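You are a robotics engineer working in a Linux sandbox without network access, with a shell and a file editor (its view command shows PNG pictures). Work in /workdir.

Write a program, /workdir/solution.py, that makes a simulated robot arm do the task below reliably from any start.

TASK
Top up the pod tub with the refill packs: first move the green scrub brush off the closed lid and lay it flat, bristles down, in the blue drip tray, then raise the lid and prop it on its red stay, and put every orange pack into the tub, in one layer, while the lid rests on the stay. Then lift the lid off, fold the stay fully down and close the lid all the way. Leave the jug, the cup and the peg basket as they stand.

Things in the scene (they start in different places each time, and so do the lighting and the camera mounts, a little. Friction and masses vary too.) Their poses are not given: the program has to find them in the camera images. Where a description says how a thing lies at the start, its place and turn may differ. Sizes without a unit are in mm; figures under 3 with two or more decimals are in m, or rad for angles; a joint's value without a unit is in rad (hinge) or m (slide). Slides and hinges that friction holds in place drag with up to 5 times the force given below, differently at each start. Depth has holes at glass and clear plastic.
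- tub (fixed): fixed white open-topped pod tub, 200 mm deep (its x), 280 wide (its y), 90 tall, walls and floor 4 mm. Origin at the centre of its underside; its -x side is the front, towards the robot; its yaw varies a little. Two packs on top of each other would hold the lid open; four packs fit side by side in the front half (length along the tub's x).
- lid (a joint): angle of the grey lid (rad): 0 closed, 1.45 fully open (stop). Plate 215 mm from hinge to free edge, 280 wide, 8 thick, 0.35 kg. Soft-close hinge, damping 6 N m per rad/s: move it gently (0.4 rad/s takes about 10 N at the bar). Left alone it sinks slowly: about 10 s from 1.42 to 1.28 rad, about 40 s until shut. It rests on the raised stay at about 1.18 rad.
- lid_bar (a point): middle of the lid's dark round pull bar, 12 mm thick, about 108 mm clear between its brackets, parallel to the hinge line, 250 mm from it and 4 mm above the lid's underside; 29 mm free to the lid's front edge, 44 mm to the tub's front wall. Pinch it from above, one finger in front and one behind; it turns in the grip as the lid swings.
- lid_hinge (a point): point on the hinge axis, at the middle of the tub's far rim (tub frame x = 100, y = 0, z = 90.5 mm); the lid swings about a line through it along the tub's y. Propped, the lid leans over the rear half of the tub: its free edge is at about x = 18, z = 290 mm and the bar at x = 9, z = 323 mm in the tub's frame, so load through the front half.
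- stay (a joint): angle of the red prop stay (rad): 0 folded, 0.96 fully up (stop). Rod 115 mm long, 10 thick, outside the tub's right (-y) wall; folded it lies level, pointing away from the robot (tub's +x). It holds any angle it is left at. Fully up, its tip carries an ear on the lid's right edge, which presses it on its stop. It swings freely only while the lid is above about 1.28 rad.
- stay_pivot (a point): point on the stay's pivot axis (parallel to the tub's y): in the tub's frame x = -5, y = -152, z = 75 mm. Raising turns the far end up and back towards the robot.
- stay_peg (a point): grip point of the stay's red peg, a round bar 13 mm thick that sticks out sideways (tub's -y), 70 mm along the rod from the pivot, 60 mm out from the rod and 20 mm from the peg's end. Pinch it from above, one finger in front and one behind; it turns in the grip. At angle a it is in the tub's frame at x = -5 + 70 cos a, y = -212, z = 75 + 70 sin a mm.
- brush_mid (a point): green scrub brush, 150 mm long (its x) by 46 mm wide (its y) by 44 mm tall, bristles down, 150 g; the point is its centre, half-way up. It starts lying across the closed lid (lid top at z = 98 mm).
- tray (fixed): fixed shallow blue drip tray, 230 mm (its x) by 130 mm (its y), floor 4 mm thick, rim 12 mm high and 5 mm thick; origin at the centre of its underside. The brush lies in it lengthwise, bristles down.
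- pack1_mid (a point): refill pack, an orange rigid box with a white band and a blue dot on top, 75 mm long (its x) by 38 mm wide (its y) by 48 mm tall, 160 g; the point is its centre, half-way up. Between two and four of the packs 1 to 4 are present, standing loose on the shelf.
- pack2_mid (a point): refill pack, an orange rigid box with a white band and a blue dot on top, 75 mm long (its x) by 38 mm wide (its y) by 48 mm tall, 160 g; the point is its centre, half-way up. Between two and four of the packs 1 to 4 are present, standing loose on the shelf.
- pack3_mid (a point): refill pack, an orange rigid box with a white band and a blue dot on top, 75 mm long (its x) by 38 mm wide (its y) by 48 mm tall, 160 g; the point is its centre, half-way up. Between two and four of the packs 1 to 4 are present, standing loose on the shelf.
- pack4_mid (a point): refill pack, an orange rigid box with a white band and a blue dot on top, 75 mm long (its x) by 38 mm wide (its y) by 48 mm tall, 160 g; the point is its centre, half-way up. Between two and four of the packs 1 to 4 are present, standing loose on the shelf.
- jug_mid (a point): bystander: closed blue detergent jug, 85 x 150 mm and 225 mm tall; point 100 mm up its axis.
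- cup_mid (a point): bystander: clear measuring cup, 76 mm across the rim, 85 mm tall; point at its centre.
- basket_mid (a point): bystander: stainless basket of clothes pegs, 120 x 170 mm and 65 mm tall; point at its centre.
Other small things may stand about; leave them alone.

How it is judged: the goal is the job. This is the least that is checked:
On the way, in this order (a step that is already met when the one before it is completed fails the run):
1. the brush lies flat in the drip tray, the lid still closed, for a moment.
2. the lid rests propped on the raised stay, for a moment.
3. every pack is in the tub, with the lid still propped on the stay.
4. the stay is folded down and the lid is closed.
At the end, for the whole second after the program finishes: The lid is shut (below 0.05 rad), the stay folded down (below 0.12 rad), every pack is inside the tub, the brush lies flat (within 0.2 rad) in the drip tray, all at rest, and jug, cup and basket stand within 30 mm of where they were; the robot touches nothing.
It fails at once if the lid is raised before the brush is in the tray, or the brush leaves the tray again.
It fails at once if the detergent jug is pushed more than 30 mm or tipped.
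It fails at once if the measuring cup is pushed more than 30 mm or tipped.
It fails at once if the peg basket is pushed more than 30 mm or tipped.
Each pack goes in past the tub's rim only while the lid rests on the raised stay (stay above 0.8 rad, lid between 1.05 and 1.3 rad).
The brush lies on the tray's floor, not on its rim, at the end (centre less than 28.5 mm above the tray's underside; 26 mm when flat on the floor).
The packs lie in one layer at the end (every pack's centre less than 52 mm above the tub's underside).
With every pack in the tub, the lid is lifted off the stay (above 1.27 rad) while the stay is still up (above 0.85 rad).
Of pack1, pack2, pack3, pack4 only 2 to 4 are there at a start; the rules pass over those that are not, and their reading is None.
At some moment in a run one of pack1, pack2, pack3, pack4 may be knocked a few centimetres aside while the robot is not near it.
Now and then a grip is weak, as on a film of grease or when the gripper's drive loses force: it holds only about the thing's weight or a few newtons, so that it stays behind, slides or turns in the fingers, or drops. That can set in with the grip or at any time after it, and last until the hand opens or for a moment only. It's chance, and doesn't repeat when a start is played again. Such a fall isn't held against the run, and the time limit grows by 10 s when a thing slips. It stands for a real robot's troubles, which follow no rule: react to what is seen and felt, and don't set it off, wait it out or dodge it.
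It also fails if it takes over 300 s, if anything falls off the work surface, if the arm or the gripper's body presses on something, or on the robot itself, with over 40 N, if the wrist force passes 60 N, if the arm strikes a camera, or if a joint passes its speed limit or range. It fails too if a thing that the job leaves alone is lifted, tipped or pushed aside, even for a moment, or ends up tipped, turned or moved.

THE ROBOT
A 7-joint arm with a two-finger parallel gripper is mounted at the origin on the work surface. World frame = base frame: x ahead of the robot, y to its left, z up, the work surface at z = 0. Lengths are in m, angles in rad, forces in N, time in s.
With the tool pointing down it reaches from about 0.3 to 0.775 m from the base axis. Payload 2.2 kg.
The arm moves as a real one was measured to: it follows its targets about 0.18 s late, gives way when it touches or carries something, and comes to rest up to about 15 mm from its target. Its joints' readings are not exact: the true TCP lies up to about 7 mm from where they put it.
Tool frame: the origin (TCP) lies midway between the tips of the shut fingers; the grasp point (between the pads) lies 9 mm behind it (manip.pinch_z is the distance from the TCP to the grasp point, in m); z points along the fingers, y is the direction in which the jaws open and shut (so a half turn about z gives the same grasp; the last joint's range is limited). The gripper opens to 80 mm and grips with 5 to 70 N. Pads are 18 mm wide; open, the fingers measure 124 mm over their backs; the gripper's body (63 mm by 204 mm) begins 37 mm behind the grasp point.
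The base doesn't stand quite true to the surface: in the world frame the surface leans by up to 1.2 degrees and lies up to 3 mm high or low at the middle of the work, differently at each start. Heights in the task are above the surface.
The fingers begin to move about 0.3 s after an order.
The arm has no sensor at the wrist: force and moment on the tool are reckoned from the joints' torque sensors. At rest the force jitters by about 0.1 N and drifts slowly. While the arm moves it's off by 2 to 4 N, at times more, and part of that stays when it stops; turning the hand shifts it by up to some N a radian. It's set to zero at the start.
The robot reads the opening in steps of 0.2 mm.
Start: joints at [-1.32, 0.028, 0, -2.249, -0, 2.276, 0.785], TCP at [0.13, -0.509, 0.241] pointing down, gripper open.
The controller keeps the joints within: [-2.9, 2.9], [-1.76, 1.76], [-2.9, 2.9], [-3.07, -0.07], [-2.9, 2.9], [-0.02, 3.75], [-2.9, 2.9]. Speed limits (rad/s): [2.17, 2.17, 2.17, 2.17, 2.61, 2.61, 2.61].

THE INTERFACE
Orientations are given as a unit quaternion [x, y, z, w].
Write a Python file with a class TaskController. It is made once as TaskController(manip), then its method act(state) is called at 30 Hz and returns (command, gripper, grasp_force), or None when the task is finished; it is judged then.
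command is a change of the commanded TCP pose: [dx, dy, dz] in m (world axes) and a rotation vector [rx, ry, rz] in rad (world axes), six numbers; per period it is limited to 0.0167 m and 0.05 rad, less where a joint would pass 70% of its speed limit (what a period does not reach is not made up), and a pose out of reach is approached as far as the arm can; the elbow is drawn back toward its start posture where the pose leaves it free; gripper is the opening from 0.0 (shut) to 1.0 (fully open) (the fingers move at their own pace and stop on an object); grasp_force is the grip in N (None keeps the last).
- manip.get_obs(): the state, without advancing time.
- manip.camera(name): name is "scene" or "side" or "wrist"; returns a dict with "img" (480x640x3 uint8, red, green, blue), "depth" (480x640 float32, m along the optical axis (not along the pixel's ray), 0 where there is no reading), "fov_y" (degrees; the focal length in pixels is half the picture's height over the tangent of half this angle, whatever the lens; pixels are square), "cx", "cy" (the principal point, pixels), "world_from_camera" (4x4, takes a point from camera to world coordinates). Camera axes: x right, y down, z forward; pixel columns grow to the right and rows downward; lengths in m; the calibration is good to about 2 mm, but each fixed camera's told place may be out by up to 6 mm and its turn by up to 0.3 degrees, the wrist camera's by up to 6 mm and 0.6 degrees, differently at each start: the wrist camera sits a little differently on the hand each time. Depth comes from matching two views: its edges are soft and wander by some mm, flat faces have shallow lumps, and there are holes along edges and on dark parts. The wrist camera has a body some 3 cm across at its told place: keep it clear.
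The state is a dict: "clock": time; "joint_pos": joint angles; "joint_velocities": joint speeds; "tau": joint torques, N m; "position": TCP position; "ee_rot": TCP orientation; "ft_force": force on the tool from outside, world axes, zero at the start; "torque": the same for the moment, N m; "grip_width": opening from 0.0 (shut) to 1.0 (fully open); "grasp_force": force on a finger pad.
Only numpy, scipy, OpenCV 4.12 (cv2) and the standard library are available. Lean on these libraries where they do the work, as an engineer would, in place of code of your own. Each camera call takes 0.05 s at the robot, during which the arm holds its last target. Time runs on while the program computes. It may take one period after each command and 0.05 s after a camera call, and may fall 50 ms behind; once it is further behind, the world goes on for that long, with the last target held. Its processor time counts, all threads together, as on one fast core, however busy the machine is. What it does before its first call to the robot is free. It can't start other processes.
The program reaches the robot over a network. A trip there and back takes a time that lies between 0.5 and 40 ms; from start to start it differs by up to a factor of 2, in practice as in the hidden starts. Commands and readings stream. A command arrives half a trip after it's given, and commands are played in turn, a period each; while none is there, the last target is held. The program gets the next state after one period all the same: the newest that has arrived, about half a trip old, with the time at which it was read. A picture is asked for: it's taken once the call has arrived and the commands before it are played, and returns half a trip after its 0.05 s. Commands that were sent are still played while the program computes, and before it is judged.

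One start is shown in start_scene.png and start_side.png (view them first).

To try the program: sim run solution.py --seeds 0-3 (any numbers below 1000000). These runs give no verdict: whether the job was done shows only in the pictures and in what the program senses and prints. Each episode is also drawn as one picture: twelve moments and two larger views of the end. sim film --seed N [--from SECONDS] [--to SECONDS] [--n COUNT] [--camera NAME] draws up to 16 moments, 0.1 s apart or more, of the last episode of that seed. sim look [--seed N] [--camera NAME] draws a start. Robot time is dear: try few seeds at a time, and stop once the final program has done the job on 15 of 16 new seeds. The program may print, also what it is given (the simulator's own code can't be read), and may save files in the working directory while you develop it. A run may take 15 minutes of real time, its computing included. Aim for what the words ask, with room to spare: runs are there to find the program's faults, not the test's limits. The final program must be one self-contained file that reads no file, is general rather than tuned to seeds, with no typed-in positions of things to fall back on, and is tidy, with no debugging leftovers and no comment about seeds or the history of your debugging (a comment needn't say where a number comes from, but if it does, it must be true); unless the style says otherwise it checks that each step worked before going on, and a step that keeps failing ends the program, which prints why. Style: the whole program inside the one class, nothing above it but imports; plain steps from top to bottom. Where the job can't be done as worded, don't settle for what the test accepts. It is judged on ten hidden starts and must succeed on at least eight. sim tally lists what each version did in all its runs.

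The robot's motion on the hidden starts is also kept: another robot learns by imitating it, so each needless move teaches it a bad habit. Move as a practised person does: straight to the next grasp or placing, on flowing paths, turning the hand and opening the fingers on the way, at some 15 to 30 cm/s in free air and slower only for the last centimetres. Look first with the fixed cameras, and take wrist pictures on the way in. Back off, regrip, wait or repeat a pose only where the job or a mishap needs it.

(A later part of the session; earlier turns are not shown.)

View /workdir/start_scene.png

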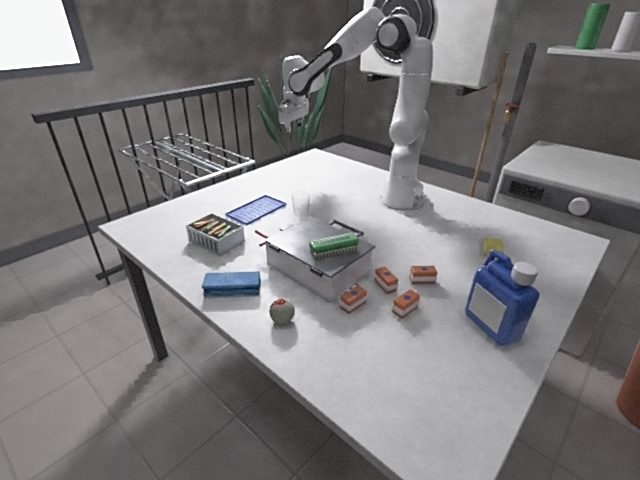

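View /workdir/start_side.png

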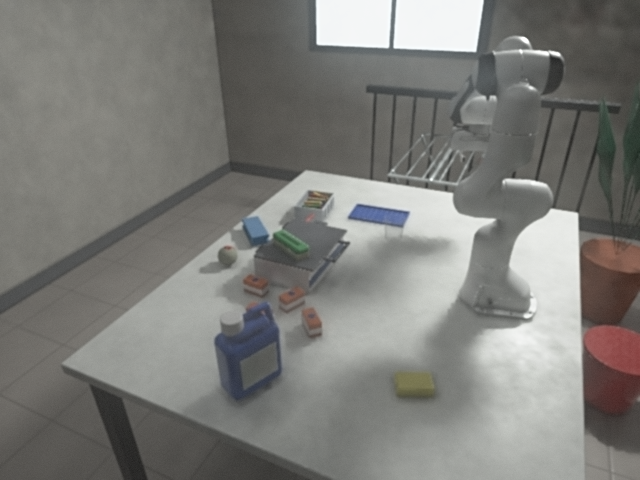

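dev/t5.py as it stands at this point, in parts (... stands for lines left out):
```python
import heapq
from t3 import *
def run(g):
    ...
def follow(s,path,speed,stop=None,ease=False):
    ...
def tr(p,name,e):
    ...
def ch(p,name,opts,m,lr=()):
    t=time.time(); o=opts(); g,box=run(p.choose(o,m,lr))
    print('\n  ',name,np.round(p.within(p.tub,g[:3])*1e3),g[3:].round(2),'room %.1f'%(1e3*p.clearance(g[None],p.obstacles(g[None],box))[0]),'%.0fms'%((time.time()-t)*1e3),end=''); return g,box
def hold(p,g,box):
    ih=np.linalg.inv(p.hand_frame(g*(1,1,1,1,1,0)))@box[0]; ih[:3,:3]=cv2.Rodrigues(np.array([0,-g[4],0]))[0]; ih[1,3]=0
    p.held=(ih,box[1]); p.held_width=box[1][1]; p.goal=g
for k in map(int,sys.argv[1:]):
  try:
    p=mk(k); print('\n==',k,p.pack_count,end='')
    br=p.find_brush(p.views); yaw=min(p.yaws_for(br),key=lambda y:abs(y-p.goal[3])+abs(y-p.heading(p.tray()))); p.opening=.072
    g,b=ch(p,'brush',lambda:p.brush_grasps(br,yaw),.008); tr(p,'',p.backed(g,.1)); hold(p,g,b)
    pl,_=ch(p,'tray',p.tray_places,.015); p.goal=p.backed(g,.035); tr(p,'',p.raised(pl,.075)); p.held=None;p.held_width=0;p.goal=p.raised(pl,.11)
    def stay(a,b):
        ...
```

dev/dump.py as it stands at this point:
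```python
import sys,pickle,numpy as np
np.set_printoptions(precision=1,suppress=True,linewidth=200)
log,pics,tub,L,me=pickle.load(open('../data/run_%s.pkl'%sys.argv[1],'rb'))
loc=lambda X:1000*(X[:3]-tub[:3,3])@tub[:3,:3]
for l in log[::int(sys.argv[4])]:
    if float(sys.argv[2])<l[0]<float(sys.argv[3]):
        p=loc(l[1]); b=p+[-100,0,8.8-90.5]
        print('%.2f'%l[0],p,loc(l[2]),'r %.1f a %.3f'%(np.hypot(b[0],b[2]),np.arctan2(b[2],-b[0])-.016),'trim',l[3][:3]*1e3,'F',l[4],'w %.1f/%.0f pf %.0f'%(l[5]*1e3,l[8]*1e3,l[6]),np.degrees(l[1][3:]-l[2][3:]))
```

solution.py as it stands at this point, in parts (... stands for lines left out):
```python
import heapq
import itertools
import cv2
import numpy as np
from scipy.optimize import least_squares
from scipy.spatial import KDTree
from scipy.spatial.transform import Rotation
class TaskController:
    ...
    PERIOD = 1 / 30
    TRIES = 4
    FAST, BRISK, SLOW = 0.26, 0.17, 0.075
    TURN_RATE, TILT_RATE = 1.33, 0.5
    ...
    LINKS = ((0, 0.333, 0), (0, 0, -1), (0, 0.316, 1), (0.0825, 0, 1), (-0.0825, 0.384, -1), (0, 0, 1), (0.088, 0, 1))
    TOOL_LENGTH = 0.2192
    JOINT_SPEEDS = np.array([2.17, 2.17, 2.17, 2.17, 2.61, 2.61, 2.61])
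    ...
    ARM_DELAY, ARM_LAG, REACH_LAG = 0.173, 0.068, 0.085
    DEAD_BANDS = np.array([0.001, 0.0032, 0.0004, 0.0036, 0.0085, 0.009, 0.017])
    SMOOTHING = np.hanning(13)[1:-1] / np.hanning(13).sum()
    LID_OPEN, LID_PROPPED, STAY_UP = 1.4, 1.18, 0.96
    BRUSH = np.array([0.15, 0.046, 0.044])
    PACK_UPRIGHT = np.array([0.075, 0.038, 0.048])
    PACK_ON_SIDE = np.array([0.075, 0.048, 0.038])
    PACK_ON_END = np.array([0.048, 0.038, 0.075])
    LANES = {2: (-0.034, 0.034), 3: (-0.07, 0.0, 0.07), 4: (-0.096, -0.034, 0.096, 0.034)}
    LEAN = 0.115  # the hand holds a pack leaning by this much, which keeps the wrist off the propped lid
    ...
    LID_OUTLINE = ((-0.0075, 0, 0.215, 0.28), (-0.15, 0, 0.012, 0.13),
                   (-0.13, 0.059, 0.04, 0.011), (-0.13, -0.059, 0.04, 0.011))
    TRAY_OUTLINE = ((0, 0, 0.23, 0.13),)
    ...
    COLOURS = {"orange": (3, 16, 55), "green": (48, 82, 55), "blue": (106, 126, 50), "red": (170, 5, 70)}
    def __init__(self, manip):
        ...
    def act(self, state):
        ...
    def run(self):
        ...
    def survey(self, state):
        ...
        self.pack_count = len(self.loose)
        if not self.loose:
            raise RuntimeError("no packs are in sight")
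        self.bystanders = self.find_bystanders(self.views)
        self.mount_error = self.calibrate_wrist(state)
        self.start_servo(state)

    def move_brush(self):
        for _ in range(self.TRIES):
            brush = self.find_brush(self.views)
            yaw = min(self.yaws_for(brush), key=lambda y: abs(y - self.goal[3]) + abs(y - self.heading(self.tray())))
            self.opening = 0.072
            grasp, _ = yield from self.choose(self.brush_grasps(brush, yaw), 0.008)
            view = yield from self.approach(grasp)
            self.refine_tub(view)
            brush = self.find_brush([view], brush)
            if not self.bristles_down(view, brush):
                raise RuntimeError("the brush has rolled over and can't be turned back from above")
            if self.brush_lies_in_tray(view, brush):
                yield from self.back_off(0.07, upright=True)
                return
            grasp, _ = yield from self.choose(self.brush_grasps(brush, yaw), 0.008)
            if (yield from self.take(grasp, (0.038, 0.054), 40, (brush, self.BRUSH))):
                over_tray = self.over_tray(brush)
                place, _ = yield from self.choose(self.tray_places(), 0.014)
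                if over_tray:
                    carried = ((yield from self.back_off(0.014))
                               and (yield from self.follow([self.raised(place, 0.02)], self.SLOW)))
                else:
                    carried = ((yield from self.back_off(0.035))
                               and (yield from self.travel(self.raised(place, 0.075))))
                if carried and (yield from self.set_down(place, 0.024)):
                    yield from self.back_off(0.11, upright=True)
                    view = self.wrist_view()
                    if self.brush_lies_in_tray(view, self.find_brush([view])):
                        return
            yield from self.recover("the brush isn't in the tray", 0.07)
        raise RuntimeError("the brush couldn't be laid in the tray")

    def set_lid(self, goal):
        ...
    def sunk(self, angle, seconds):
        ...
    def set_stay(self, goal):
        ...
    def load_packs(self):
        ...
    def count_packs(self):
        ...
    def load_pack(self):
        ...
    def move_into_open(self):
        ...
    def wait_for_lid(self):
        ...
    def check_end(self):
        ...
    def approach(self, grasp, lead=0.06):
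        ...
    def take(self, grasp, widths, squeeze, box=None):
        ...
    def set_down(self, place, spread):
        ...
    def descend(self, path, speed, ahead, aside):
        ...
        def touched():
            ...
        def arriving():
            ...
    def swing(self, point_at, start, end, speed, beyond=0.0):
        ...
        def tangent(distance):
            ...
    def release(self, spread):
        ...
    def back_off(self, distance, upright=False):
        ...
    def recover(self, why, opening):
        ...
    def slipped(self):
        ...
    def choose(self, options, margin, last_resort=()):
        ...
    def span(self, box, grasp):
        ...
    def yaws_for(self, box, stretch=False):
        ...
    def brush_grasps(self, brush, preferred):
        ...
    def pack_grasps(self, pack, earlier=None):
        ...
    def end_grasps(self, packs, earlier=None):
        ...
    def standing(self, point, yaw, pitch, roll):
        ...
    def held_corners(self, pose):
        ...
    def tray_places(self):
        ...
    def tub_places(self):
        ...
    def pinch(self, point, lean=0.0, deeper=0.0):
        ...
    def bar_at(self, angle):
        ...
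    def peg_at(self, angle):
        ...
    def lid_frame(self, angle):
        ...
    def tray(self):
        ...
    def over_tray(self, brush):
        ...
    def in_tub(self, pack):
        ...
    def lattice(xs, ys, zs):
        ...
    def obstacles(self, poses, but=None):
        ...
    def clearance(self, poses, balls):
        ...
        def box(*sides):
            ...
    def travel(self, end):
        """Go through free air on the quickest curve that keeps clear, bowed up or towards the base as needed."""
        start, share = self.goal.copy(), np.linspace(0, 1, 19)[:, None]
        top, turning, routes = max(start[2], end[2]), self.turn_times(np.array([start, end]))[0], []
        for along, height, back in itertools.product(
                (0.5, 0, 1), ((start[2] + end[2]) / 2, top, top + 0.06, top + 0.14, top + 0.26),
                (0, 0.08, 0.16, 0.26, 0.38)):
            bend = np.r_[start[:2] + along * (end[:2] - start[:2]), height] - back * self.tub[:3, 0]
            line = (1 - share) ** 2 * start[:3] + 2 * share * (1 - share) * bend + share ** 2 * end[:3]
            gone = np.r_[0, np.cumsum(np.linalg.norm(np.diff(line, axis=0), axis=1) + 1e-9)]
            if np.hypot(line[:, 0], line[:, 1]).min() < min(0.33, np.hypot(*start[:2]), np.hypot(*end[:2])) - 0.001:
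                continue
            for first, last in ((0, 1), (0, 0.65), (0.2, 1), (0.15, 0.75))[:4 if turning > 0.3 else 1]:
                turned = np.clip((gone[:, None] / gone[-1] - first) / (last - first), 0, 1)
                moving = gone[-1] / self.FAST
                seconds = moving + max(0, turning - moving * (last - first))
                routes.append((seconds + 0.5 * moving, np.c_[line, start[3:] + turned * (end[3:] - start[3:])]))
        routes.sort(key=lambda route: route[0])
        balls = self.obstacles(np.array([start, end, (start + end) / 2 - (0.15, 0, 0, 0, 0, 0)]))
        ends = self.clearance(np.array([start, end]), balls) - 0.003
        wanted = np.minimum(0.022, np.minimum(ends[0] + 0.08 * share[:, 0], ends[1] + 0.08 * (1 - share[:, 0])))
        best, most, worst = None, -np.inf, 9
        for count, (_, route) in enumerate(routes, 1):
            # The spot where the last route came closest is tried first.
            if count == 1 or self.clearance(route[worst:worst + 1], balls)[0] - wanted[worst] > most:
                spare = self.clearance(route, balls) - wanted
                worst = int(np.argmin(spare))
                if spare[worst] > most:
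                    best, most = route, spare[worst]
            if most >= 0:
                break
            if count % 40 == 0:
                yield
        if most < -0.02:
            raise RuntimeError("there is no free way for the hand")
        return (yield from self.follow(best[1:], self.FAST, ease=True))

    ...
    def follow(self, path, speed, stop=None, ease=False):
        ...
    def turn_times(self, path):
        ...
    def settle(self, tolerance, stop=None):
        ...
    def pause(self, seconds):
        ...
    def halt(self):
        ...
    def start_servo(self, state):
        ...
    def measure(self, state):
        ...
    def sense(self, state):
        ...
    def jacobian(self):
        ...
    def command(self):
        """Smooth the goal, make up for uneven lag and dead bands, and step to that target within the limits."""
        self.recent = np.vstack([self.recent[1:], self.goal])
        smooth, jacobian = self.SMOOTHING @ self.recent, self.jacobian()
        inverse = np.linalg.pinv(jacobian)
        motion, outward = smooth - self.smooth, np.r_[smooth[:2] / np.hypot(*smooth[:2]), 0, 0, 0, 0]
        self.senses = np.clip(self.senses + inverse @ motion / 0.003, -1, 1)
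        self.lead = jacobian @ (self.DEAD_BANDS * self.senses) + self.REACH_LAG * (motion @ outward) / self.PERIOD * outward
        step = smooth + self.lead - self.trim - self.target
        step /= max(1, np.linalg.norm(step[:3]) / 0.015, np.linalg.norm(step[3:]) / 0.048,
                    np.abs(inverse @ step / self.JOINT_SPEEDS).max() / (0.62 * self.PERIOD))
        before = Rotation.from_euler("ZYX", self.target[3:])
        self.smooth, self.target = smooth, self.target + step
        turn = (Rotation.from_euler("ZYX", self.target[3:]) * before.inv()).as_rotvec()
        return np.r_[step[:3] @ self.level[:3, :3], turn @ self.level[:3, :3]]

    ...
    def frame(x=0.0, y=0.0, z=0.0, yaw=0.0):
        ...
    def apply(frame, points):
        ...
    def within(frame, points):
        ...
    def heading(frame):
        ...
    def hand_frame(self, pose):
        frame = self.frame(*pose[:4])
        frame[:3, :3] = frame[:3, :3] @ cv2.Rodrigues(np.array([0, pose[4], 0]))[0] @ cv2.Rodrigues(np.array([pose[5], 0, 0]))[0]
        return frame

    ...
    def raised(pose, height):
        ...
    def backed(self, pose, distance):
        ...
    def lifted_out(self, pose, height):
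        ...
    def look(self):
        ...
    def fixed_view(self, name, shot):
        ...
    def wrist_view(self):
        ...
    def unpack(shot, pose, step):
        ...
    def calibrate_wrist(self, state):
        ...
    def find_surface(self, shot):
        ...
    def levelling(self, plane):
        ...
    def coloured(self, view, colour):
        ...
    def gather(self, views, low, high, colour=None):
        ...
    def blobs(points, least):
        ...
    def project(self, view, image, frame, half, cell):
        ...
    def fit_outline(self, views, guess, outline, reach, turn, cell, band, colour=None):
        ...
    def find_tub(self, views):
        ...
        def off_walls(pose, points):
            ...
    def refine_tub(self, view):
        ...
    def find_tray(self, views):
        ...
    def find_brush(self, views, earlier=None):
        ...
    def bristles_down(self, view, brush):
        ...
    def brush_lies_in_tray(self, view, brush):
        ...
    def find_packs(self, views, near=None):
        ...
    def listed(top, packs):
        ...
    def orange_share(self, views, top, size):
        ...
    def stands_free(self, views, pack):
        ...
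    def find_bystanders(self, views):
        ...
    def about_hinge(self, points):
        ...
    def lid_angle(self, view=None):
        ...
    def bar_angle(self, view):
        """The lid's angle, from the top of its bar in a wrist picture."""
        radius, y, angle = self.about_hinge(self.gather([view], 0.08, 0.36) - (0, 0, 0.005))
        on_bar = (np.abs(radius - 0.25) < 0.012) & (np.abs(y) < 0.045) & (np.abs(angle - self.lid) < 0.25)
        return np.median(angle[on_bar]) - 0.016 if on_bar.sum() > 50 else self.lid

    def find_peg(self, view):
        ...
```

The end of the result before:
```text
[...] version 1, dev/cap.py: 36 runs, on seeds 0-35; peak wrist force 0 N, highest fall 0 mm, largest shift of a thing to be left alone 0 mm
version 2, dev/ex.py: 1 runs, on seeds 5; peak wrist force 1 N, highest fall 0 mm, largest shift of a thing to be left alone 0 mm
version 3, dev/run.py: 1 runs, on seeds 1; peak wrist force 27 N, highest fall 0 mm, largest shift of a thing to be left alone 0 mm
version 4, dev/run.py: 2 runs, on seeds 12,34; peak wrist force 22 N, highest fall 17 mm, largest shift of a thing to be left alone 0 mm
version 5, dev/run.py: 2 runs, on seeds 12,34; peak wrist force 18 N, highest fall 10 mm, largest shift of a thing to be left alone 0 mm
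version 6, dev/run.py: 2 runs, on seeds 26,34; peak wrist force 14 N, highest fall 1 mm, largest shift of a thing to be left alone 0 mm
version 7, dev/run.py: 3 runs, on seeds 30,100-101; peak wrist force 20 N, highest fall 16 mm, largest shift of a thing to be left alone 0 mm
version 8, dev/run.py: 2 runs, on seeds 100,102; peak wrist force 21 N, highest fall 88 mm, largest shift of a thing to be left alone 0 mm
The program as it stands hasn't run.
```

```bash
cd /workdir/dev && for f in 6032_-619 6082_483 5660_-881; do python3 -c "
import pickle,sys
l=pickle.load(open('../data/run_$f.pkl','rb')); print('$f',l[0][-1][0],[(round(p[0],1),p[1]) for p in l[1]])"; done
cat > t6.py <<'E'
import sys; sys.argv=['x']
exec(open('t5.py').read().split('for k in map')[0])
p=mk(31); p.stay=.96; p.lid=1.18; p.opening=.06
p.goal=p.backed(p.pinch(p.peg_at(.96),.2),.09)
g,b=ch(p,'pack',lambda:heapq.merge(*[p.pack_grasps(k) for k in p.loose],key=lambda o:o[0]),.008)
print(); print(p.goal,g,p.tub[:3,3],p.heading(p.tub))
for t,z in p.loose: print(p.within(p.tub,t[:3,3]),p.heading(t))
B=p.within(p.tub,p.bystanders+p.tub[:3,3]); H=B[B[:,2]>.12]; print(H.min(0),H.max(0))
for u in (0,.03,.06,.09,.1,.12,.15,.2): q=p.backed(g,u)[None]; print(u,p.clearance(q,p.obstacles(q,b)))
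E
OMP_NUM_THREADS=1 python3 t6.py
```

```text
6032_-619 109.05 [(3.5, 'approach'), (9.5, 'approach'), (11.8, 'approach'), (16.6, 'approach'), (20.7, 'approach'), (28.4, 'approach'), (32.4, 'set_stay'), (34.3, 'approach'), (39.9, 'approach'), (44.0, 'set_stay'), (47.6, 'approach'), (52.5, 'approach'), (58.6, 'load_pack'), (61.0, 'approach'), (67.1, 'count_packs'), (69.5, 'approach'), (75.2, 'load_pack'), (77.5, 'approach'), (84.1, 'load_pack'), (88.0, 'approach'), (93.2, 'approach'), (97.3, 'set_stay'), (99.1, 'approach'), (104.7, 'approach')]
6082_483 8.6833 [(3.7, 'approach')]
5660_-881 88.975 [(3.0, 'approach'), (8.4, 'move_brush'), (10.3, 'approach'), (18.2, 'approach'), (22.4, 'set_stay'), (26.7, 'approach'), (33.2, 'load_pack'), (35.8, 'approach'), (42.1, 'load_pack'), (44.6, 'approach'), (50.6, 'load_pack'), (53.1, 'approach'), (54.4, 'load_pack'), (60.8, 'approach'), (67.3, 'load_pack'), (71.1, 'approach'), (76.2, 'approach'), (80.5, 'set_stay'), (82.3, 'approach')]

   pack [ 58. 241.  34.] [1.17 0.12 0.  ] room 11.0 6ms
[ 0.581 -0.155  0.212 -1.591  0.     0.2  ] [0.63  0.297 0.034 1.167 0.115 0.   ] [0.566 0.057 0.   ] -0.02068900421113357
[0.058 0.241 0.048] 1.166676509711012
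[-0.136  0.277  0.046] 0.051282483943341194
[-0.016  0.306  0.047] -1.1137914481444415
[-0.267  0.274  0.046] -0.04807732869688237
[-0.125  0.445  0.122] [-0.02   0.598  0.224]
0 [0.011]
0.03 [0.02]
0.06 [0.041]
0.09 [0.055]
0.1 [0.061]
0.12 [0.075]
0.15 [0.088]
0.2 [0.101]
```

```bash
cd /workdir/dev && python3 dump.py 6032_-619 18 25 4; python3 pl.py 6032_-619 18 25
```

```text
18.12 [-107.5   -0.1  224.6] [-107.2    0.   219.2] r 252.0 a 0.587 trim [ 0.6 -1.2  1.4] F [1.2 0.4 1.8] w 31.0/0 pf 0 [ 0.4  0.1 -0.3]
18.25 [-106.7   -0.2  217.6] [-107.2    0.   219.2] r 247.3 a 0.566 trim [ 0.8 -1.3  0.4] F [ 0.5  1.5 -0.7] w 31.0/0 pf 0 [ 0.4  0.2 -0.4]
18.38 [-106.1   -0.4  216.6] [-107.2    0.   219.2] r 246.3 a 0.564 trim [ 1.2 -1.5 -0.6] F [-1.   1.8  1.8] w 31.0/0 pf 0 [ 0.3  0.1 -0.3]
18.52 [-105.7   -0.3  216.8] [-107.2    0.   219.2] r 246.1 a 0.565 trim [ 1.4 -1.5 -0.9] F [-0.5  0.9  1.9] w 22.6/0 pf 0 [ 0.2  0.1 -0.2]
18.65 [-105.5   -0.1  216.9] [-107.2    0.   219.2] r 246.0 a 0.566 trim [ 1.4 -1.5 -0.9] F [-0.9  1.3  1.9] w 9.7/0 pf 0 [ 0.1  0.1 -0.1]
18.78 [-105.5   -0.   216.9] [-107.2    0.   219.2] r 245.9 a 0.566 trim [ 1.4 -1.5 -0.9] F [-0.4  1.5  1.9] w 0.7/36 pf 0 [ 0.1  0.1 -0.1]
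18.92 [-105.5   -0.   216.9] [-107.2    0.   219.2] r 245.9 a 0.566 trim [ 1.4 -1.5 -0.9] F [-0.5  1.6  1.8] w 0.5/36 pf 0 [ 0.1  0.1 -0.1]
19.05 [-105.5   -0.   216.9] [-107.2    0.   219.2] r 245.9 a 0.566 trim [ 1.4 -1.5 -0.9] F [-0.4  1.7  2.1] w 0.5/36 pf 0 [ 0.1  0.1 -0.1]
19.18 [-105.5   -0.1  216.9] [-107.2    0.   219.2] r 245.9 a 0.566 trim [ 1.4 -1.5 -0.9] F [-0.5  1.5  2. ] w 3.2/36 pf 0 [ 0.1  0.1 -0.1]
19.32 [-105.5   -0.1  216.9] [-107.2    0.   219.2] r 245.9 a 0.566 trim [ 1.4 -1.5 -0.9] F [-0.3  1.5  2. ] w 15.3/36 pf 0 [ 0.1  0.1 -0.1]
19.45 [-105.5   -0.1  216.9] [-107.2    0.   230.7] r 245.9 a 0.566 trim [ 1.7 -1.5 -1.3] F [-0.3  1.6  2. ] w 28.4/36 pf 0 [ 0.1  0.1 -0.1]
19.58 [-105.5   -0.1  216.9] [-107.2    0.   253.5] r 245.9 a 0.566 trim [ 2.4 -1.6 -2.4] F [-0.3  1.6  1.8] w 35.4/36 pf 0 [ 0.1  0.1 -0.1]
19.72 [-105.3   -0.1  217.8] [-107.2    0.   259.2] r 246.3 a 0.570 trim [ 2.9 -1.6 -3.1] F [-1.1  0.8  1.3] w 35.9/36 pf 0 [ 0.   0.1 -0. ]
19.85 [-105.8   -0.2  226.1] [-107.2    0.   259.2] r 251.4 a 0.596 trim [ 3.5 -1.7 -4.3] F [ 1.2  0.6 -1. ] w 35.9/36 pf 0 [-0.1  0.1  0.3]
19.98 [-107.2   -0.1  243.6] [-107.2    0.   259.2] r 262.9 a 0.647 trim [ 3.3 -1.7 -5.7] F [ 2.2  0.2 -0.3] w 35.9/36 pf 0 [-0.2  0.   0.4]
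20.30 [-110.2    0.7  264.6] [-121.1    0.   238.1] r 278.6 a 0.700 trim [ 2.2 -1.5 -3.9] F [ 0.2  0.9 -0.6] w 35.9/23 pf 0 [-0.2 -0.   0.6]
20.43 [-110.4    0.7  264.5] [-136.3    0.   215.1] r 278.7 a 0.699 trim [ 1.1 -1.2 -2.1] F [-0.1  1.6 -0.8] w 35.9/23 pf 0 [-0.2 -0.   0.6]
20.57 [-112.6    0.8  261.9] [-144.9    0.   196.2] r 278.7 a 0.687 trim [ 0.1 -0.9 -0.4] F [-0.5  1.5  2.7] w 35.9/23 pf 0 [-0.2  0.   0.3]
20.70 [-122.1    1.3  246.7] [-144.9    0.   172.2] r 276.7 a 0.623 trim [-1.  -0.5  1.4] F [-0.   1.9  3.2] w 27.4/23 pf 0 [-0.3  0.1 -0.3]
20.93 [-141.     1.4  208.6] [-145.9    0.   162.2] r 272.4 a 0.468 trim [-1.6  0.2  2.1] F [0.7 0.5 0.3] w 23.0/23 pf 0 [-0.5  0.  -0.6]
21.06 [-144.     1.1  193.9] [-147.     0.   152.1] r 268.6 a 0.415 trim [-2.1  0.5  0.5] F [-0.3  2.   0.4] w 23.0/23 pf 0 [-0.5  0.  -0.5]
21.19 [-143.5    0.6  178.7] [-147.     0.   142.1] r 262.1 a 0.363 trim [-1.4  0.6  0.6] F [1.7 1.4 2.7] w 23.0/23 pf 0 [-0.4 -0.  -0.2]
21.32 [-143.8    0.2  164.3] [-147.    0.  132.] r 257.4 a 0.311 trim [-0.7  0.6  0.6] F [1.2 2.1 0.6] w 23.0/23 pf 0 [-0.3 -0.  -0.2]
21.46 [-144.6   -0.   152.8] [-147.     0.   121.9] r 254.7 a 0.267 trim [-0.1  0.6 -0. ] F [-0.9  0.7  0.4] w 23.0/23 pf 0 [-0.1 -0.  -0.2]
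21.59 [-145.2   -0.1  143.4] [-147.     0.   116.9] r 252.8 a 0.231 trim [ 0.5  0.5 -0.2] F [1.3 1.4 1.2] w 23.0/23 pf 0 [-0.  -0.  -0.1]
21.73 [-145.8   -0.2  134.5] [-147.     0.   116.9] r 251.4 a 0.195 trim [0.8 0.5 0. ] F [ 0.1  2.3 -0.5] w 23.0/23 pf 0 [ 0. -0. -0.]
21.86 [-146.5   -0.2  125.5] [-147.     0.   116.9] r 250.3 a 0.160 trim [0.9 0.4 0.4] F [-0.4  1.7 -0.6] w 23.0/0 pf 0 [0. 0. 0.]
21.99 [-146.9   -0.3  118.7] [-147.     0.   116.9] r 249.6 a 0.133 trim [0.9 0.3 0.4] F [1.1 2.1 0.5] w 23.0/0 pf 0 [ 0.   0.1 -0. ]
22.12 [-147.    -0.3  116. ] [-147.     0.   116.9] r 249.3 a 0.122 trim [ 0.9  0.2 -0.1] F [1.  2.6 1.3] w 23.0/0 pf 0 [ 0.   0.1 -0.1]
22.26 [-146.8   -0.3  115.9] [-147.     0.   116.9] r 249.2 a 0.122 trim [ 0.9  0.1 -0.3] F [1.2 1.8 1.2] w 17.7/0 pf 0 [ 0.  0. -0.]
22.39 [-147.    -0.3  115.6] [-144.    -0.3  132.4] r 249.3 a 0.120 trim [ 0.9  0.1 -0.3] F [ 2.5  2.  -0.4] w 11.2/0 pf 45 [ 0.  0. -0.]
22.52 [-147.    -0.3  115.6] [-141.7   -0.3  141.1] r 249.3 a 0.120 trim [ 0.9  0.1 -0.3] F [ 2.5  2.1 -0.8] w 11.2/0 pf 45 [ 0.  0. -0.]
22.66 [-147.    -0.3  115.7] [-138.5   -0.3  151.8] r 249.3 a 0.121 trim [ 0.9  0.1 -0.3] F [ 1.4  2.7 -1.4] w 11.2/0 pf 45 [ 0. -0.  0.]
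22.79 [-146.5   -0.4  118.4] [-133.7   -0.3  165.8] r 249.2 a 0.132 trim [ 0.9  0.1 -0.3] F [ 1.2  2.5 -5.1] w 11.2/0 pf 45 [-0.   0.  -0.1]
22.93 [-145.5   -0.5  124.5] [-127.1   -0.3  181.7] r 249.2 a 0.157 trim [ 0.9  0.1 -0.3] F [ 0.5  0.4 -8.3] w 11.2/0 pf 45 [-0.   0.1 -0.5]
23.06 [-144.    -0.6  132.2] [-119.5   -0.3  197.3] r 249.1 a 0.188 trim [ 0.9  0.1 -0.3] F [ -1.4   1.5 -10.2] w 11.2/0 pf 45 [-0.   0.2 -1. ]
23.19 [-141.8   -0.8  141.5] [-110.7   -0.3  212.4] r 249.1 a 0.226 trim [ 0.9  0.1 -0.3] F [-1.1  0.4 -9.4] w 11.2/0 pf 45 [-0.   0.3 -1.7]
23.32 [-138.7   -1.   152.9] [-100.9   -0.3  227.1] r 249.1 a 0.274 trim [ 0.9  0.1 -0.3] F [ -5.3  -1.5 -12.3] w 11.2/0 pf 45 [-0.   0.4 -2.3]
23.46 [-134.5   -1.2  165.9] [-90.3  -0.3 241. ] r 249.1 a 0.329 trim [ 0.9  0.1 -0.3] F [ -7.6   0.8 -12.6] w 11.2/0 pf 45 [-0.   0.5 -2.8]
23.59 [-129.    -1.5  179.8] [-79.1  -0.3 253.6] r 249.2 a 0.389 trim [ 0.9  0.1 -0.3] F [-10.4   1.2 -11.2] w 11.2/0 pf 45 [ 0.   0.6 -3.2]
23.73 [-122.4   -1.7  194.2] [-67.5  -0.3 265.1] r 249.3 a 0.452 trim [ 0.9  0.1 -0.3] F [ -9.4   0.9 -11.3] w 11.2/0 pf 45 [ 0.1  0.6 -3.6]
23.86 [-114.7   -2.   208.5] [-55.8  -0.3 275.3] r 249.4 a 0.518 trim [ 0.9  0.1 -0.3] F [-13.2   0.  -10.3] w 11.2/0 pf 45 [ 0.1  0.7 -3.9]
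23.99 [-105.9   -2.2  222.8] [-43.9  -0.3 284.3] r 249.6 a 0.585 trim [ 0.9  0.1 -0.3] F [ -9.7  -0.1 -12.4] w 11.2/0 pf 45 [ 0.1  0.7 -3.9]
24.12 [-95.8  -2.4 236.8] [-32.2  -0.3 292. ] r 249.8 a 0.654 trim [ 0.9  0.1 -0.3] F [-10.5  -1.  -10.2] w 11.2/0 pf 45 [ 0.   0.7 -3.6]
24.26 [-85.3  -2.7 249.6] [-20.6  -0.3 298.7] r 250.0 a 0.720 trim [ 0.9  0.1 -0.3] F [-12.    0.8  -8.5] w 11.2/0 pf 45 [ 0.   0.8 -3.5]
24.39 [-74.3  -2.9 261.3] [ -9.   -0.3 304.5] r 250.3 a 0.784 trim [ 0.9  0.1 -0.3] F [-13.8   0.5  -7. ] w 11.2/0 pf 45 [-0.   0.8 -3.5]
24.52 [-63.1  -3.1 271.9] [  2.6  -0.3 309.6] r 250.5 a 0.846 trim [ 0.9  0.1 -0.3] F [-13.   -1.4  -5.8] w 11.2/0 pf 45 [-0.1  0.8 -3.4]
24.66 [-51.6  -3.3 281.5] [ 14.3  -0.3 314. ] r 250.8 a 0.906 trim [ 0.9  0.1 -0.3] F [-13.4  -1.4  -4.8] w 11.2/0 pf 45 [-0.1  0.8 -3.3]
24.79 [-40.   -3.6 290.2] [ 26.1  -0.3 317.8] r 251.1 a 0.963 trim [ 0.9  0.1 -0.3] F [-10.3  -0.2  -4.8] w 11.2/0 pf 45 [-0.1  0.8 -3.2]
24.93 [-28.2  -3.8 297.9] [ 38.   -0.3 321. ] r 251.4 a 1.019 trim [ 0.9  0.1 -0.3] F [-14.8   0.    0.1] w 11.2/0 pf 45 [-0.1  0.9 -3.1]
[ 0.00061601  0.00422422 -0.00378616]
q range [-1.32 -0.19 -0.5  -2.59 -0.31  1.79 -2.85] [ 0.86  0.95  0.37 -1.33  0.53  2.94  2.29]
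```

```bash
cd /workdir/dev && python3 dump.py 6032_-619 14 18.2 4;  python3 pl.py 6032_-619 16 21
```

View /workdir/dev/w.png

```text
14.10 [-148.5    0.3  102.3] [-130.7    0.8  174.3] r 249.4 a 0.067 trim [-1.2  2.7  0.2] F [ -0.8   3.  -11.6] w 11.2/0 pf 45 [ 0.6 -0.1 -1.3]
14.23 [-147.3    0.2  113.7] [-123.7    0.8  190.2] r 249.3 a 0.113 trim [-1.2  2.7  0.2] F [ -0.6   1.8 -11.2] w 11.2/0 pf 45 [ 0.7 -0.2 -2. ]
14.37 [-145.1   -0.   127. ] [-115.7    0.8  205.5] r 249.3 a 0.167 trim [-1.2  2.7  0.2] F [ -4.2  -0.8 -13. ] w 11.2/0 pf 45 [ 0.7 -0.2 -2.5]
14.50 [-142.    -0.3  141.2] [-106.9    0.8  219.9] r 249.2 a 0.225 trim [-1.2  2.7  0.2] F [ -3.3   2.7 -13.5] w 11.2/0 pf 45 [ 0.8 -0.3 -2.9]
14.63 [-137.8   -0.5  156. ] [-97.5   0.8 233.2] r 249.2 a 0.287 trim [-1.2  2.7  0.2] F [ -5.7   1.  -13.4] w 11.2/0 pf 45 [ 0.8 -0.3 -3.3]
14.77 [-132.7   -0.8  170.8] [-87.6   0.8 245.4] r 249.2 a 0.350 trim [-1.2  2.7  0.2] F [ -9.2   1.  -10.6] w 11.2/0 pf 45 [ 0.9 -0.4 -3.7]
14.90 [-126.5   -1.   185.6] [-77.3   0.8 256.6] r 249.2 a 0.414 trim [-1.2  2.7  0.2] F [-13.6   0.4 -12.3] w 11.2/0 pf 45 [ 0.9 -0.4 -3.9]
15.03 [-117.2   -1.4  201.9] [-67.1   0.8 266.3] r 248.3 a 0.489 trim [-1.2  2.7  0.2] F [-11.2   2.4  -9.6] w 16.7/0 pf 5 [ 1.  -0.5 -3.6]
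15.17 [-106.1   -1.8  218.5] [-114.    -1.6  206.5] r 247.3 a 0.570 trim [-1.2  2.7  0.2] F [-10.    0.8  -7.2] w 22.8/34 pf 5 [ 0.  -0.   0.2]
15.30 [-104.3   -2.   223.2] [-114.    -1.6  206.5] r 248.6 a 0.590 trim [-1.2  2.7  0.2] F [-8.6  1.2  9.6] w 20.6/34 pf 5 [ 0. -0. -0.]
15.43 [-112.4   -1.9  217.8] [-114.    -1.6  206.5] r 252.3 a 0.554 trim [-1.2  2.7  0.2] F [-0.4  0.8  4.4] w 11.9/34 pf 2 [-0.   0.  -0.8]
15.57 [-112.7   -1.8  212.3] [-114.    -1.6  217.9] r 249.6 a 0.535 trim [-1.1  2.7  1. ] F [0.4 0.2 1.4] w 22.8/34 pf 0 [-0.   0.  -0.6]
15.70 [-112.4   -2.   209. ] [-114.    -1.6  240.8] r 247.6 a 0.524 trim [-0.5  2.5  2.1] F [0.1 1.1 0.9] w 32.7/34 pf 0 [-0.   0.1 -0.7]
15.83 [-111.3   -2.2  208.9] [-114.    -1.6  246.5] r 246.6 a 0.526 trim [0.4 2.3 2.3] F [ 0.9 -0.5  0.5] w 33.9/34 pf 0 [-0.   0.  -0.4]
15.97 [-110.3   -2.1  212.9] [-114.    -1.6  246.5] r 247.9 a 0.542 trim [1.5 2.  0.8] F [ 1.2  1.9 -1.3] w 33.9/34 pf 0 [-0. -0.  0.]
16.10 [-110.7   -1.7  225.7] [-114.    -1.6  246.5] r 255.2 a 0.583 trim [ 2.7  2.  -2.6] F [ 2.   0.4 -0.4] w 33.9/34 pf 0 [ 0.  -0.2  0.6]
16.42 [-115.5   -1.1  248.7] [-122.4   -0.5  253.9] r 272.6 a 0.643 trim [ 2.7  2.1 -3.4] F [-0.   0.2 -0.1] w 33.9/31 pf 0 [ 0.4 -0.7 -1.3]
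16.55 [-116.    -1.3  248.9] [-126.5   -0.   239.5] r 273.1 a 0.643 trim [ 1.8  2.3 -2.2] F [ 0.1  0.7 -0.4] w 33.9/31 pf 0 [ 0.5 -0.9 -2.4]
16.78 [-117.    -2.6  249.4] [-122.6    0.   244.5] r 274.2 a 0.642 trim [ 1.8  2.  -1.9] F [ 1.6  0.7 -1. ] w 32.0/31 pf 0 [ 1.  -0.9 -2.2]
16.92 [-119.5   -3.3  249.4] [-112.9    0.   276. ] r 276.2 a 0.636 trim [ 3.2  0.7 -1.9] F [ 1.8 -0.1  0.3] w 31.0/31 pf 0 [ 1.  -0.8 -1.7]
17.05 [-120.6   -2.5  245.4] [-107.2    0.   259.2] r 274.7 a 0.622 trim [ 4.6 -0.  -1.3] F [ 1.9 -0.7 -0.8] w 31.0/31 pf 0 [ 0.7 -0.6 -0.9]
17.18 [-119.4   -1.7  247. ] [-107.2    0.   254.2] r 274.7 a 0.630 trim [ 5.4 -0.5 -0.8] F [-0.8  0.9 -1.6] w 31.0/31 pf 0 [ 0.6 -0.3 -0.6]
17.32 [-113.4   -1.4  257.1] [-107.2    0.   251.7] r 276.2 a 0.672 trim [ 5.7 -0.9 -3.4] F [ 1.9 -0.5  1.9] w 31.0/31 pf 0 [ 0.4 -0.2  0.3]
17.45 [-111.    -0.9  260. ] [-107.2    0.   241.7] r 276.3 a 0.686 trim [ 5.  -1.2 -4.1] F [ 0.7  0.1 -0.7] w 31.0/31 pf 0 [ 0.3 -0.1  0.6]
17.58 [-111.1   -0.5  259.1] [-107.2    0.   231.7] r 275.8 a 0.683 trim [ 3.6 -1.3 -2.3] F [ 1.1  0.6 -0.6] w 31.0/31 pf 0 [ 0.3 -0.1  0.6]
17.72 [-111.5   -0.2  256. ] [-107.2    0.   221.7] r 274.0 a 0.673 trim [ 2.3 -1.3 -0.8] F [ 0.1 -0.4 -1.2] w 31.0/31 pf 0 [ 0.3 -0.   0.2]
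17.85 [-110.8    0.   248.2] [-107.2    0.   219.2] r 268.6 a 0.653 trim [ 1.  -1.2  0.8] F [0.1 1.2 1.2] w 31.0/31 pf 0 [ 0.4  0.1 -0.1]
17.98 [-109.     0.   236.5] [-107.2    0.   219.2] r 260.1 a 0.622 trim [ 0.6 -1.2  1.7] F [-1.8 -1.5  0.5] w 31.0/31 pf 0 [ 0.4  0.1 -0.3]
18.12 [-107.5   -0.1  224.6] [-107.2    0.   219.2] r 252.0 a 0.587 trim [ 0.6 -1.2  1.4] F [1.2 0.4 1.8] w 31.0/0 pf 0 [ 0.4  0.1 -0.3]
[ 0.00061601  0.00422422 -0.00378616]
q range [-1.32 -0.19 -0.5  -2.59 -0.31  1.79 -2.85] [ 0.86  0.95  0.37 -1.33  0.53  2.94  2.29]
```

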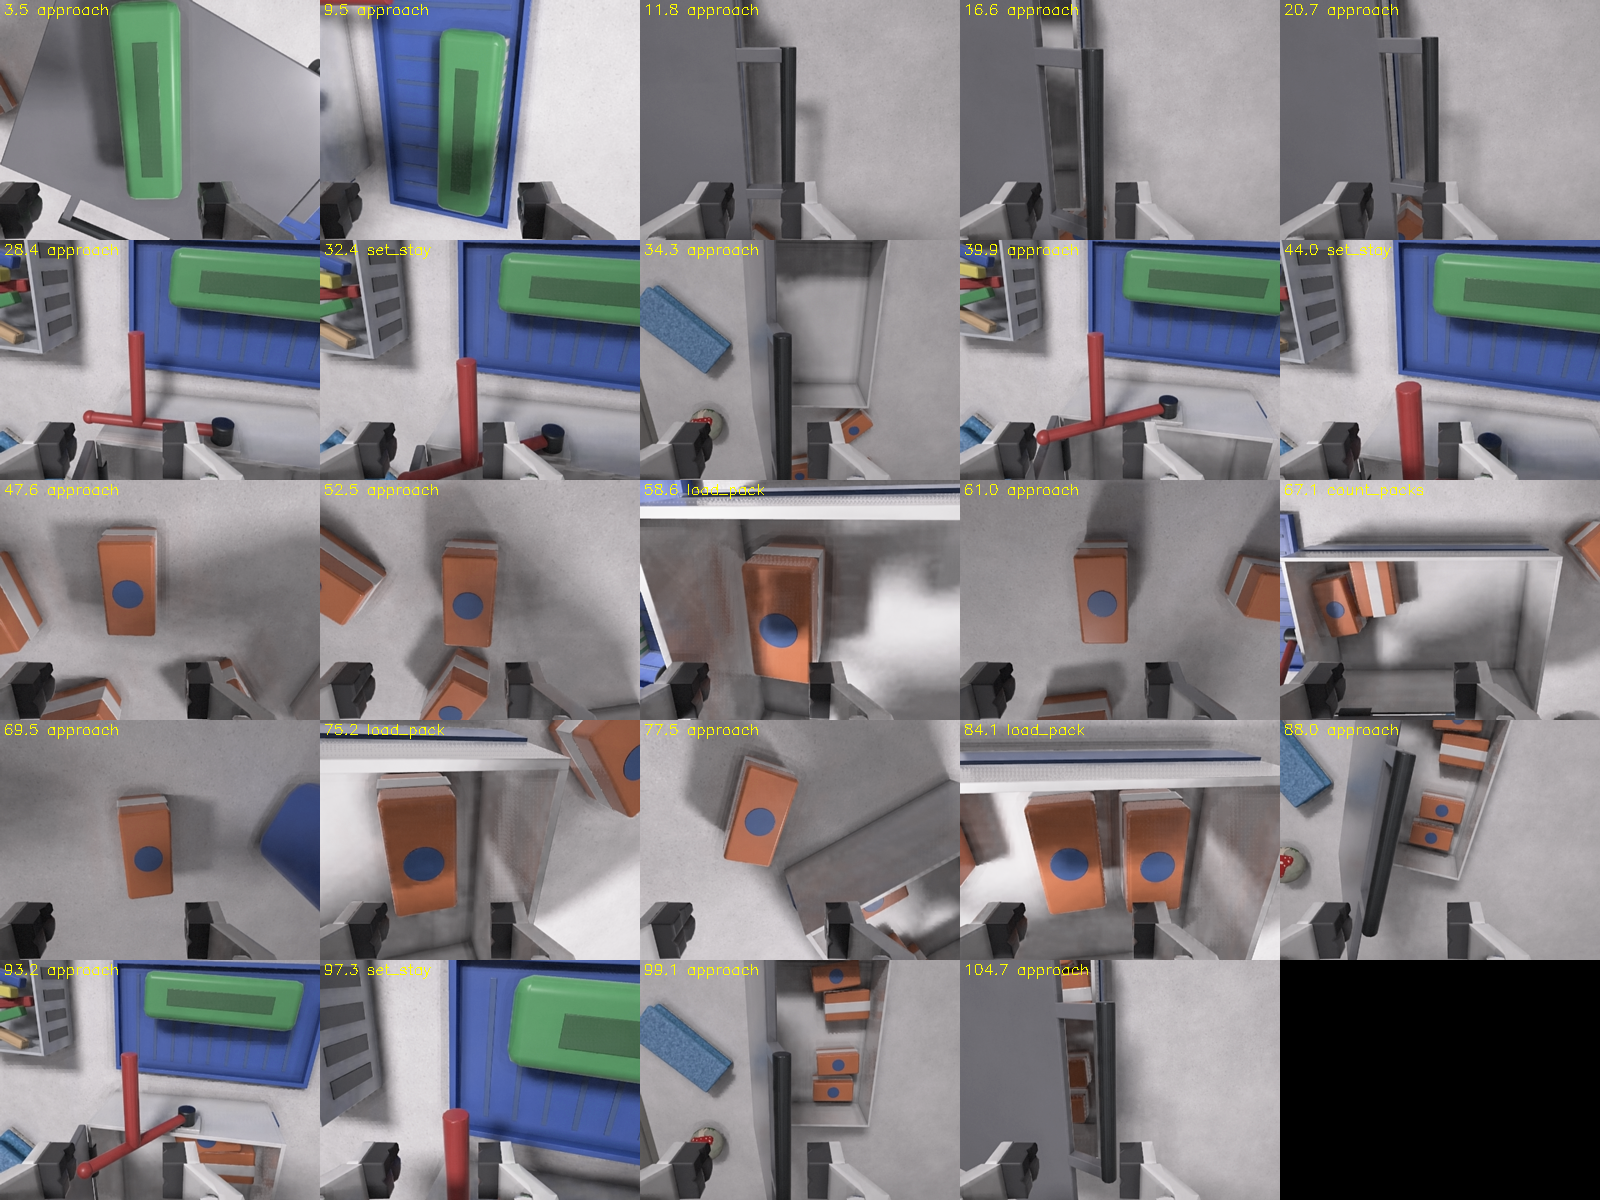

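```bash
cd /workdir/dev && cat > e.py <<'E'
exec(open('ed.py').read())
r('''        """The lid's angle, from the top of its bar in a wrist picture."""''','''        """The lid's angle, from the top of its bar in a wrist picture, beside where the fingers are."""''')
r('''(np.abs(y) < 0.045) & (np.abs(angle - self.lid) < 0.25)''','''(np.abs(y + 0.034) < 0.016) & (np.abs(angle - self.lid) < 0.25)''')
r('''        for along, height, back in itertools.product(
                (0.5, 0, 1), ((start[2] + end[2]) / 2, top, top + 0.06, top + 0.14, top + 0.26),
                (0, 0.08, 0.16, 0.26, 0.38)):
            bend = np.r_[start[:2] + along * (end[:2] - start[:2]), height] - back * self.tub[:3, 0]
            line = (1 - share) ** 2 * start[:3] + 2 * share * (1 - share) * bend + share ** 2 * end[:3]
''','''        bezier = (1, 3, 3, 1) * share ** np.arange(4) * (1 - share) ** np.arange(3, -1, -1)
        for alongs, height, back in itertools.product(
                ((0.5, 0.5), (0, 0), (1, 1), (0, 1)), ((start[2] + end[2]) / 2, top, top + 0.06, top + 0.14, top + 0.26),
                (0, 0.08, 0.16, 0.26, 0.38)):
            bends = np.c_[start[:2] + np.outer(alongs, end[:2] - start[:2]), (height, height)] - back * self.tub[:3, 0]
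            line = bezier @ np.array([start[:3], (start[:3] + 2 * bends[0]) / 3, (end[:3] + 2 * bends[1]) / 3, end[:3]])
''')
r('''    def move_brush(self):
        for _ in range(self.TRIES):
            brush = self.find_brush(self.views)
''','''    def move_brush(self):
        for attempt in range(self.TRIES):
            brush = self.find_brush(self.views + [self.wrist_view()] if attempt else self.views)
''')
r('''        self.lead = jacobian @ (self.DEAD_BANDS * self.senses) + self.REACH_LAG * (motion @ outward) / self.PERIOD * outward
''','''        self.lead = jacobian @ (self.DEAD_BANDS * self.senses)
        self.lead += self.REACH_LAG * (motion @ outward) / self.PERIOD * outward
''')
r('''        frame[:3, :3] = frame[:3, :3] @ cv2.Rodrigues(np.array([0, pose[4], 0]))[0] @ cv2.Rodrigues(np.array([pose[5], 0, 0]))[0]
''','''        pitch, roll = cv2.Rodrigues(np.array([0, pose[4], 0]))[0], cv2.Rodrigues(np.array([pose[5], 0, 0]))[0]
        frame[:3, :3] = frame[:3, :3] @ pitch @ roll
''')
save()
E
python3 e.py; awk 'length>120{print FILENAME": "FNR": "length}' ../solution.py
OMP_NUM_THREADS=1 python3 t5.py $(seq 0 35) > t5.out; grep -c . t5.out; grep -E 'FAIL|ENDW' t5.out; grep -oE 'c-?[0-9]+/-?[0-9]+/-?[0-9]+ L[0-9./]+ T[0-9.]+ [0-9]+ms' t5.out | awk -F'[/ ]' '{print $2, $0}' | sort -n | head -12;  grep -oE 'T[0-9.]+ [0-9]+ms' t5.out | awk '{print $2+0}' | sort -n | tail -20 | xargs; grep -A12 '== 31' t5.out
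cat > t7.py <<'E'
import sys; sys.path.insert(0,'..')
import pickle,numpy as np
from solution import TaskController as T
for f,ts in (('6032_-619',{16.6:.5,20.7:.25,34.3:1.3,88.0:1.18,99.1:1.33,104.7:.8}),('5660_-881',{71.1:1.18,82.3:1.33})):
    log,pics,tub,L,me=pickle.load(open('../data/run_%s.pkl'%f,'rb'))
    p=T(None); p.tub=tub
    for t,n,v,_ in pics:
        if round(t,1) in ts:
            p.lid=ts[round(t,1)]
            radius, y, angle = p.about_hinge(p.gather([v], 0.08, 0.36) - (0, 0, 0.005))
            a=(np.abs(radius - 0.25) < 0.012) & (np.abs(angle - p.lid) < 0.25)
            print(t,p.bar_angle(v),(a&(abs(y+.034)<.016)).sum(),np.median(angle[a&(abs(y)<.045)])-.016)
E
python3 t7.py
```

```text
../solution.py: 640: 121
../solution.py: 933: 121
../solution.py: 1077: 121
413
   pack [-162.  539.   33.] [ 1.62 -0.55  0.  ] room 11.1 211ms ENDWISE   >  c10/10/66 L0.42/0.42 T1.6 24ms
   pack [-65. 421.  31.] [ 1.57 -0.55  0.  ] room 18.3 219ms ENDWISE   >  c10/10/74 L0.30/0.28 T1.3 37ms
   pack [-161.  585.   28.] [3.96 0.   0.  ] room 11.4 211ms ENDWISE   >  c14/14/31 L0.51/0.51 T2.0 24ms
8 c100/8/8 L0.34/0.34 T1.4 34ms
8 c106/8/8 L0.44/0.44 T1.7 34ms
8 c115/8/8 L0.33/0.32 T1.3 37ms
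8 c118/8/8 L0.37/0.35 T1.4 42ms
8 c125/8/8 L0.26/0.26 T1.0 28ms
8 c142/8/8 L0.42/0.41 T1.6 39ms
8 c143/8/8 L0.31/0.31 T1.2 47ms
8 c18/8/8 L0.41/0.40 T1.6 90ms
8 c20/8/8 L0.45/0.38 T3.4 326ms
8 c22/8/8 L0.27/0.26 T1.0 33ms
8 c22/8/8 L0.29/0.29 T1.1 35ms
8 c24/8/8 L0.35/0.35 T1.3 32ms
193 206 210 219 224 231 234 239 309 323 326 350 354 356 365 370 401 414 421 455
== 31 4
   brush [-26.  11. 120.] [0.3 0.  0. ] room 20.9 4ms   >  c1000/1000/1000 L0.71/0.71 T2.7 16ms
   tray [-118. -532.   27.] [0.26 0.   0.  ] room 35.1 4ms   >  c31/23/48 L0.55/0.55 T2.1 31ms
   > bar c198/72/86 L0.54/0.54 T2.1 19ms   > peg c25/18/18 L0.35/0.29 T1.4 75ms
   pack [ 58. 241.  34.] [1.17 0.12 0.  ] room 11.0 5ms   >  c39/13/61 L0.75/0.47 T3.1 414ms
      place [-35. -89.  41.] [3.12 0.12 0.21] room 4.6 21ms gap 0   >  c35/8/8 L0.47/0.36 T1.8 160ms
   pack [-136.  277.   32.] [3.19 0.12 0.  ] room 37.2 5ms   >  c10/10/73 L0.38/0.38 T1.5 22ms
      place [-35. -31.  39.] [3.12 0.12 0.1 ] room 9.1 12ms gap 0   >  c42/8/8 L0.35/0.33 T1.3 76ms
   pack [-267.  274.   32.] [3.09 0.12 0.  ] room 118.8 4ms   >  c10/10/153 L0.39/0.39 T1.5 26ms
      place [-35.  89.  41.] [ 3.12  0.12 -0.21] room 4.6 30ms gap 0   >  c143/8/8 L0.31/0.31 T1.2 47ms
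   pack [-16. 306.  33.] [2.03 0.12 0.  ] room 30.0 5ms   >  c10/10/29 L0.23/0.23 T0.9 23ms
      place [-35.  31.  39.] [ 3.12  0.12 -0.1 ] room 4.0 12ms gap 0   >  c28/8/8 L0.32/0.29 T1.2 86ms
   > bar c10/10/58 L0.39/0.25 T3.5 85ms   > peg c25/25/39 L0.30/0.26 T1.2 63ms   > bar c18/18/58 L0.37/0.32 T1.4 65ms
16.65 0.47140711877888053 1100 0.6352509792016172
20.7333 0.23104787026390483 693 0.22908013613712452
34.3167 1.283765257296827 675 1.2852472903511285
87.9583 1.1743707462492001 929 1.1747059337544279
99.1167 1.2972962382152686 722 1.298656562215398
104.7333 0.8 0 0.752778719677149
71.075 1.172855018796685 931 1.172496761777767
82.3 1.3153551709801583 690 1.3155010032922754
```

```bash
cd /workdir/dev && sed -i 's/104.7:.8/104.7:.55/' t7.py && python3 t7.py | grep 104; grep -E 'T[0-9.]+ [2-9][0-9][0-9]ms' t5.out; grep -oE 'T[0-9.]+ [0-9]+ms' t5.out | awk '{s+=$2; n++} END{print s/n, n}'
```

```text
20.7333 0.23104787026390483 693 0.22908013613712452
104.7333 0.4721442510780051 877 0.47254896070138763
   pack [ 31. 239.  33.] [1.98 0.12 0.  ] room 34.1 4ms   >  c39/24/60 L0.68/0.47 T3.6 421ms
   pack [ -4. 306.  34.] [0.35 0.12 0.  ] room 61.6 4ms   >  c39/32/68 L0.73/0.53 T2.8 350ms
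   pack [ 14. 239.  31.] [1.29 0.12 0.  ] room 33.0 4ms   >  c39/27/58 L0.70/0.47 T3.1 455ms
   pack [ -4. 407.  34.] [0.62 0.12 0.  ] room 54.3 8ms   >  c39/30/110 L0.80/0.63 T3.1 309ms
      place [-35.  31.  39.] [ 3.19  0.12 -0.1 ] room 4.0 13ms gap 0   >  c20/8/8 L0.45/0.38 T3.4 326ms
   pack [ 33. 236.  36.] [1.97 0.12 0.  ] room 30.1 6ms   >  c39/24/74 L0.68/0.46 T3.6 370ms
      place [-35. -89.  41.] [3.12 0.12 0.21] room 4.6 21ms gap 0   >  c53/8/8 L0.42/0.34 T1.6 219ms
   pack [ 30. 255.  34.] [1.95 0.12 0.  ] room 51.1 5ms   >  c39/25/86 L0.76/0.48 T2.9 234ms
   pack [-171.  320.   35.] [0.29 0.12 0.  ] room 62.9 4ms   >  c39/33/117 L0.67/0.57 T2.6 239ms
   pack [-53. 230.  34.] [0.77 0.26 0.  ] room 9.2 10ms   >  c39/16/16 L0.69/0.47 T2.6 365ms
   pack [ 34. 279.  33.] [0.12 0.12 0.  ] room 34.2 5ms   >  c39/23/36 L0.73/0.50 T2.8 323ms
      place [-35. -89.  41.] [3.08 0.12 0.21] room 4.6 21ms gap 0   >  c36/8/8 L0.57/0.38 T2.2 206ms
   pack [  2. 258.  35.] [0.53 0.12 0.  ] room 18.2 7ms   >  c39/22/25 L0.71/0.48 T2.7 401ms
   pack [-24. 297.  32.] [1.52 0.12 0.  ] room 26.8 5ms   >  c39/29/140 L0.74/0.53 T2.8 210ms
   pack [ 36. 221.  33.] [1.85 0.12 0.  ] room 24.7 5ms   >  c39/23/60 L0.67/0.45 T3.5 354ms
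   pack [-72. 361.  33.] [0.46 0.12 0.  ] room 22.4 5ms   >  c39/31/138 L0.70/0.59 T2.7 224ms
   pack [ 58. 241.  34.] [1.17 0.12 0.  ] room 11.0 5ms   >  c39/13/61 L0.75/0.47 T3.1 414ms
   pack [  4. 331.  34.] [0.75 0.12 0.  ] room 8.6 5ms   >  c39/31/108 L0.76/0.56 T2.9 356ms
   pack [-55. 257.  33.] [1.17 0.12 0.  ] room 8.1 9ms   >  c39/26/66 L0.66/0.49 T2.5 231ms
63.8845 485
```

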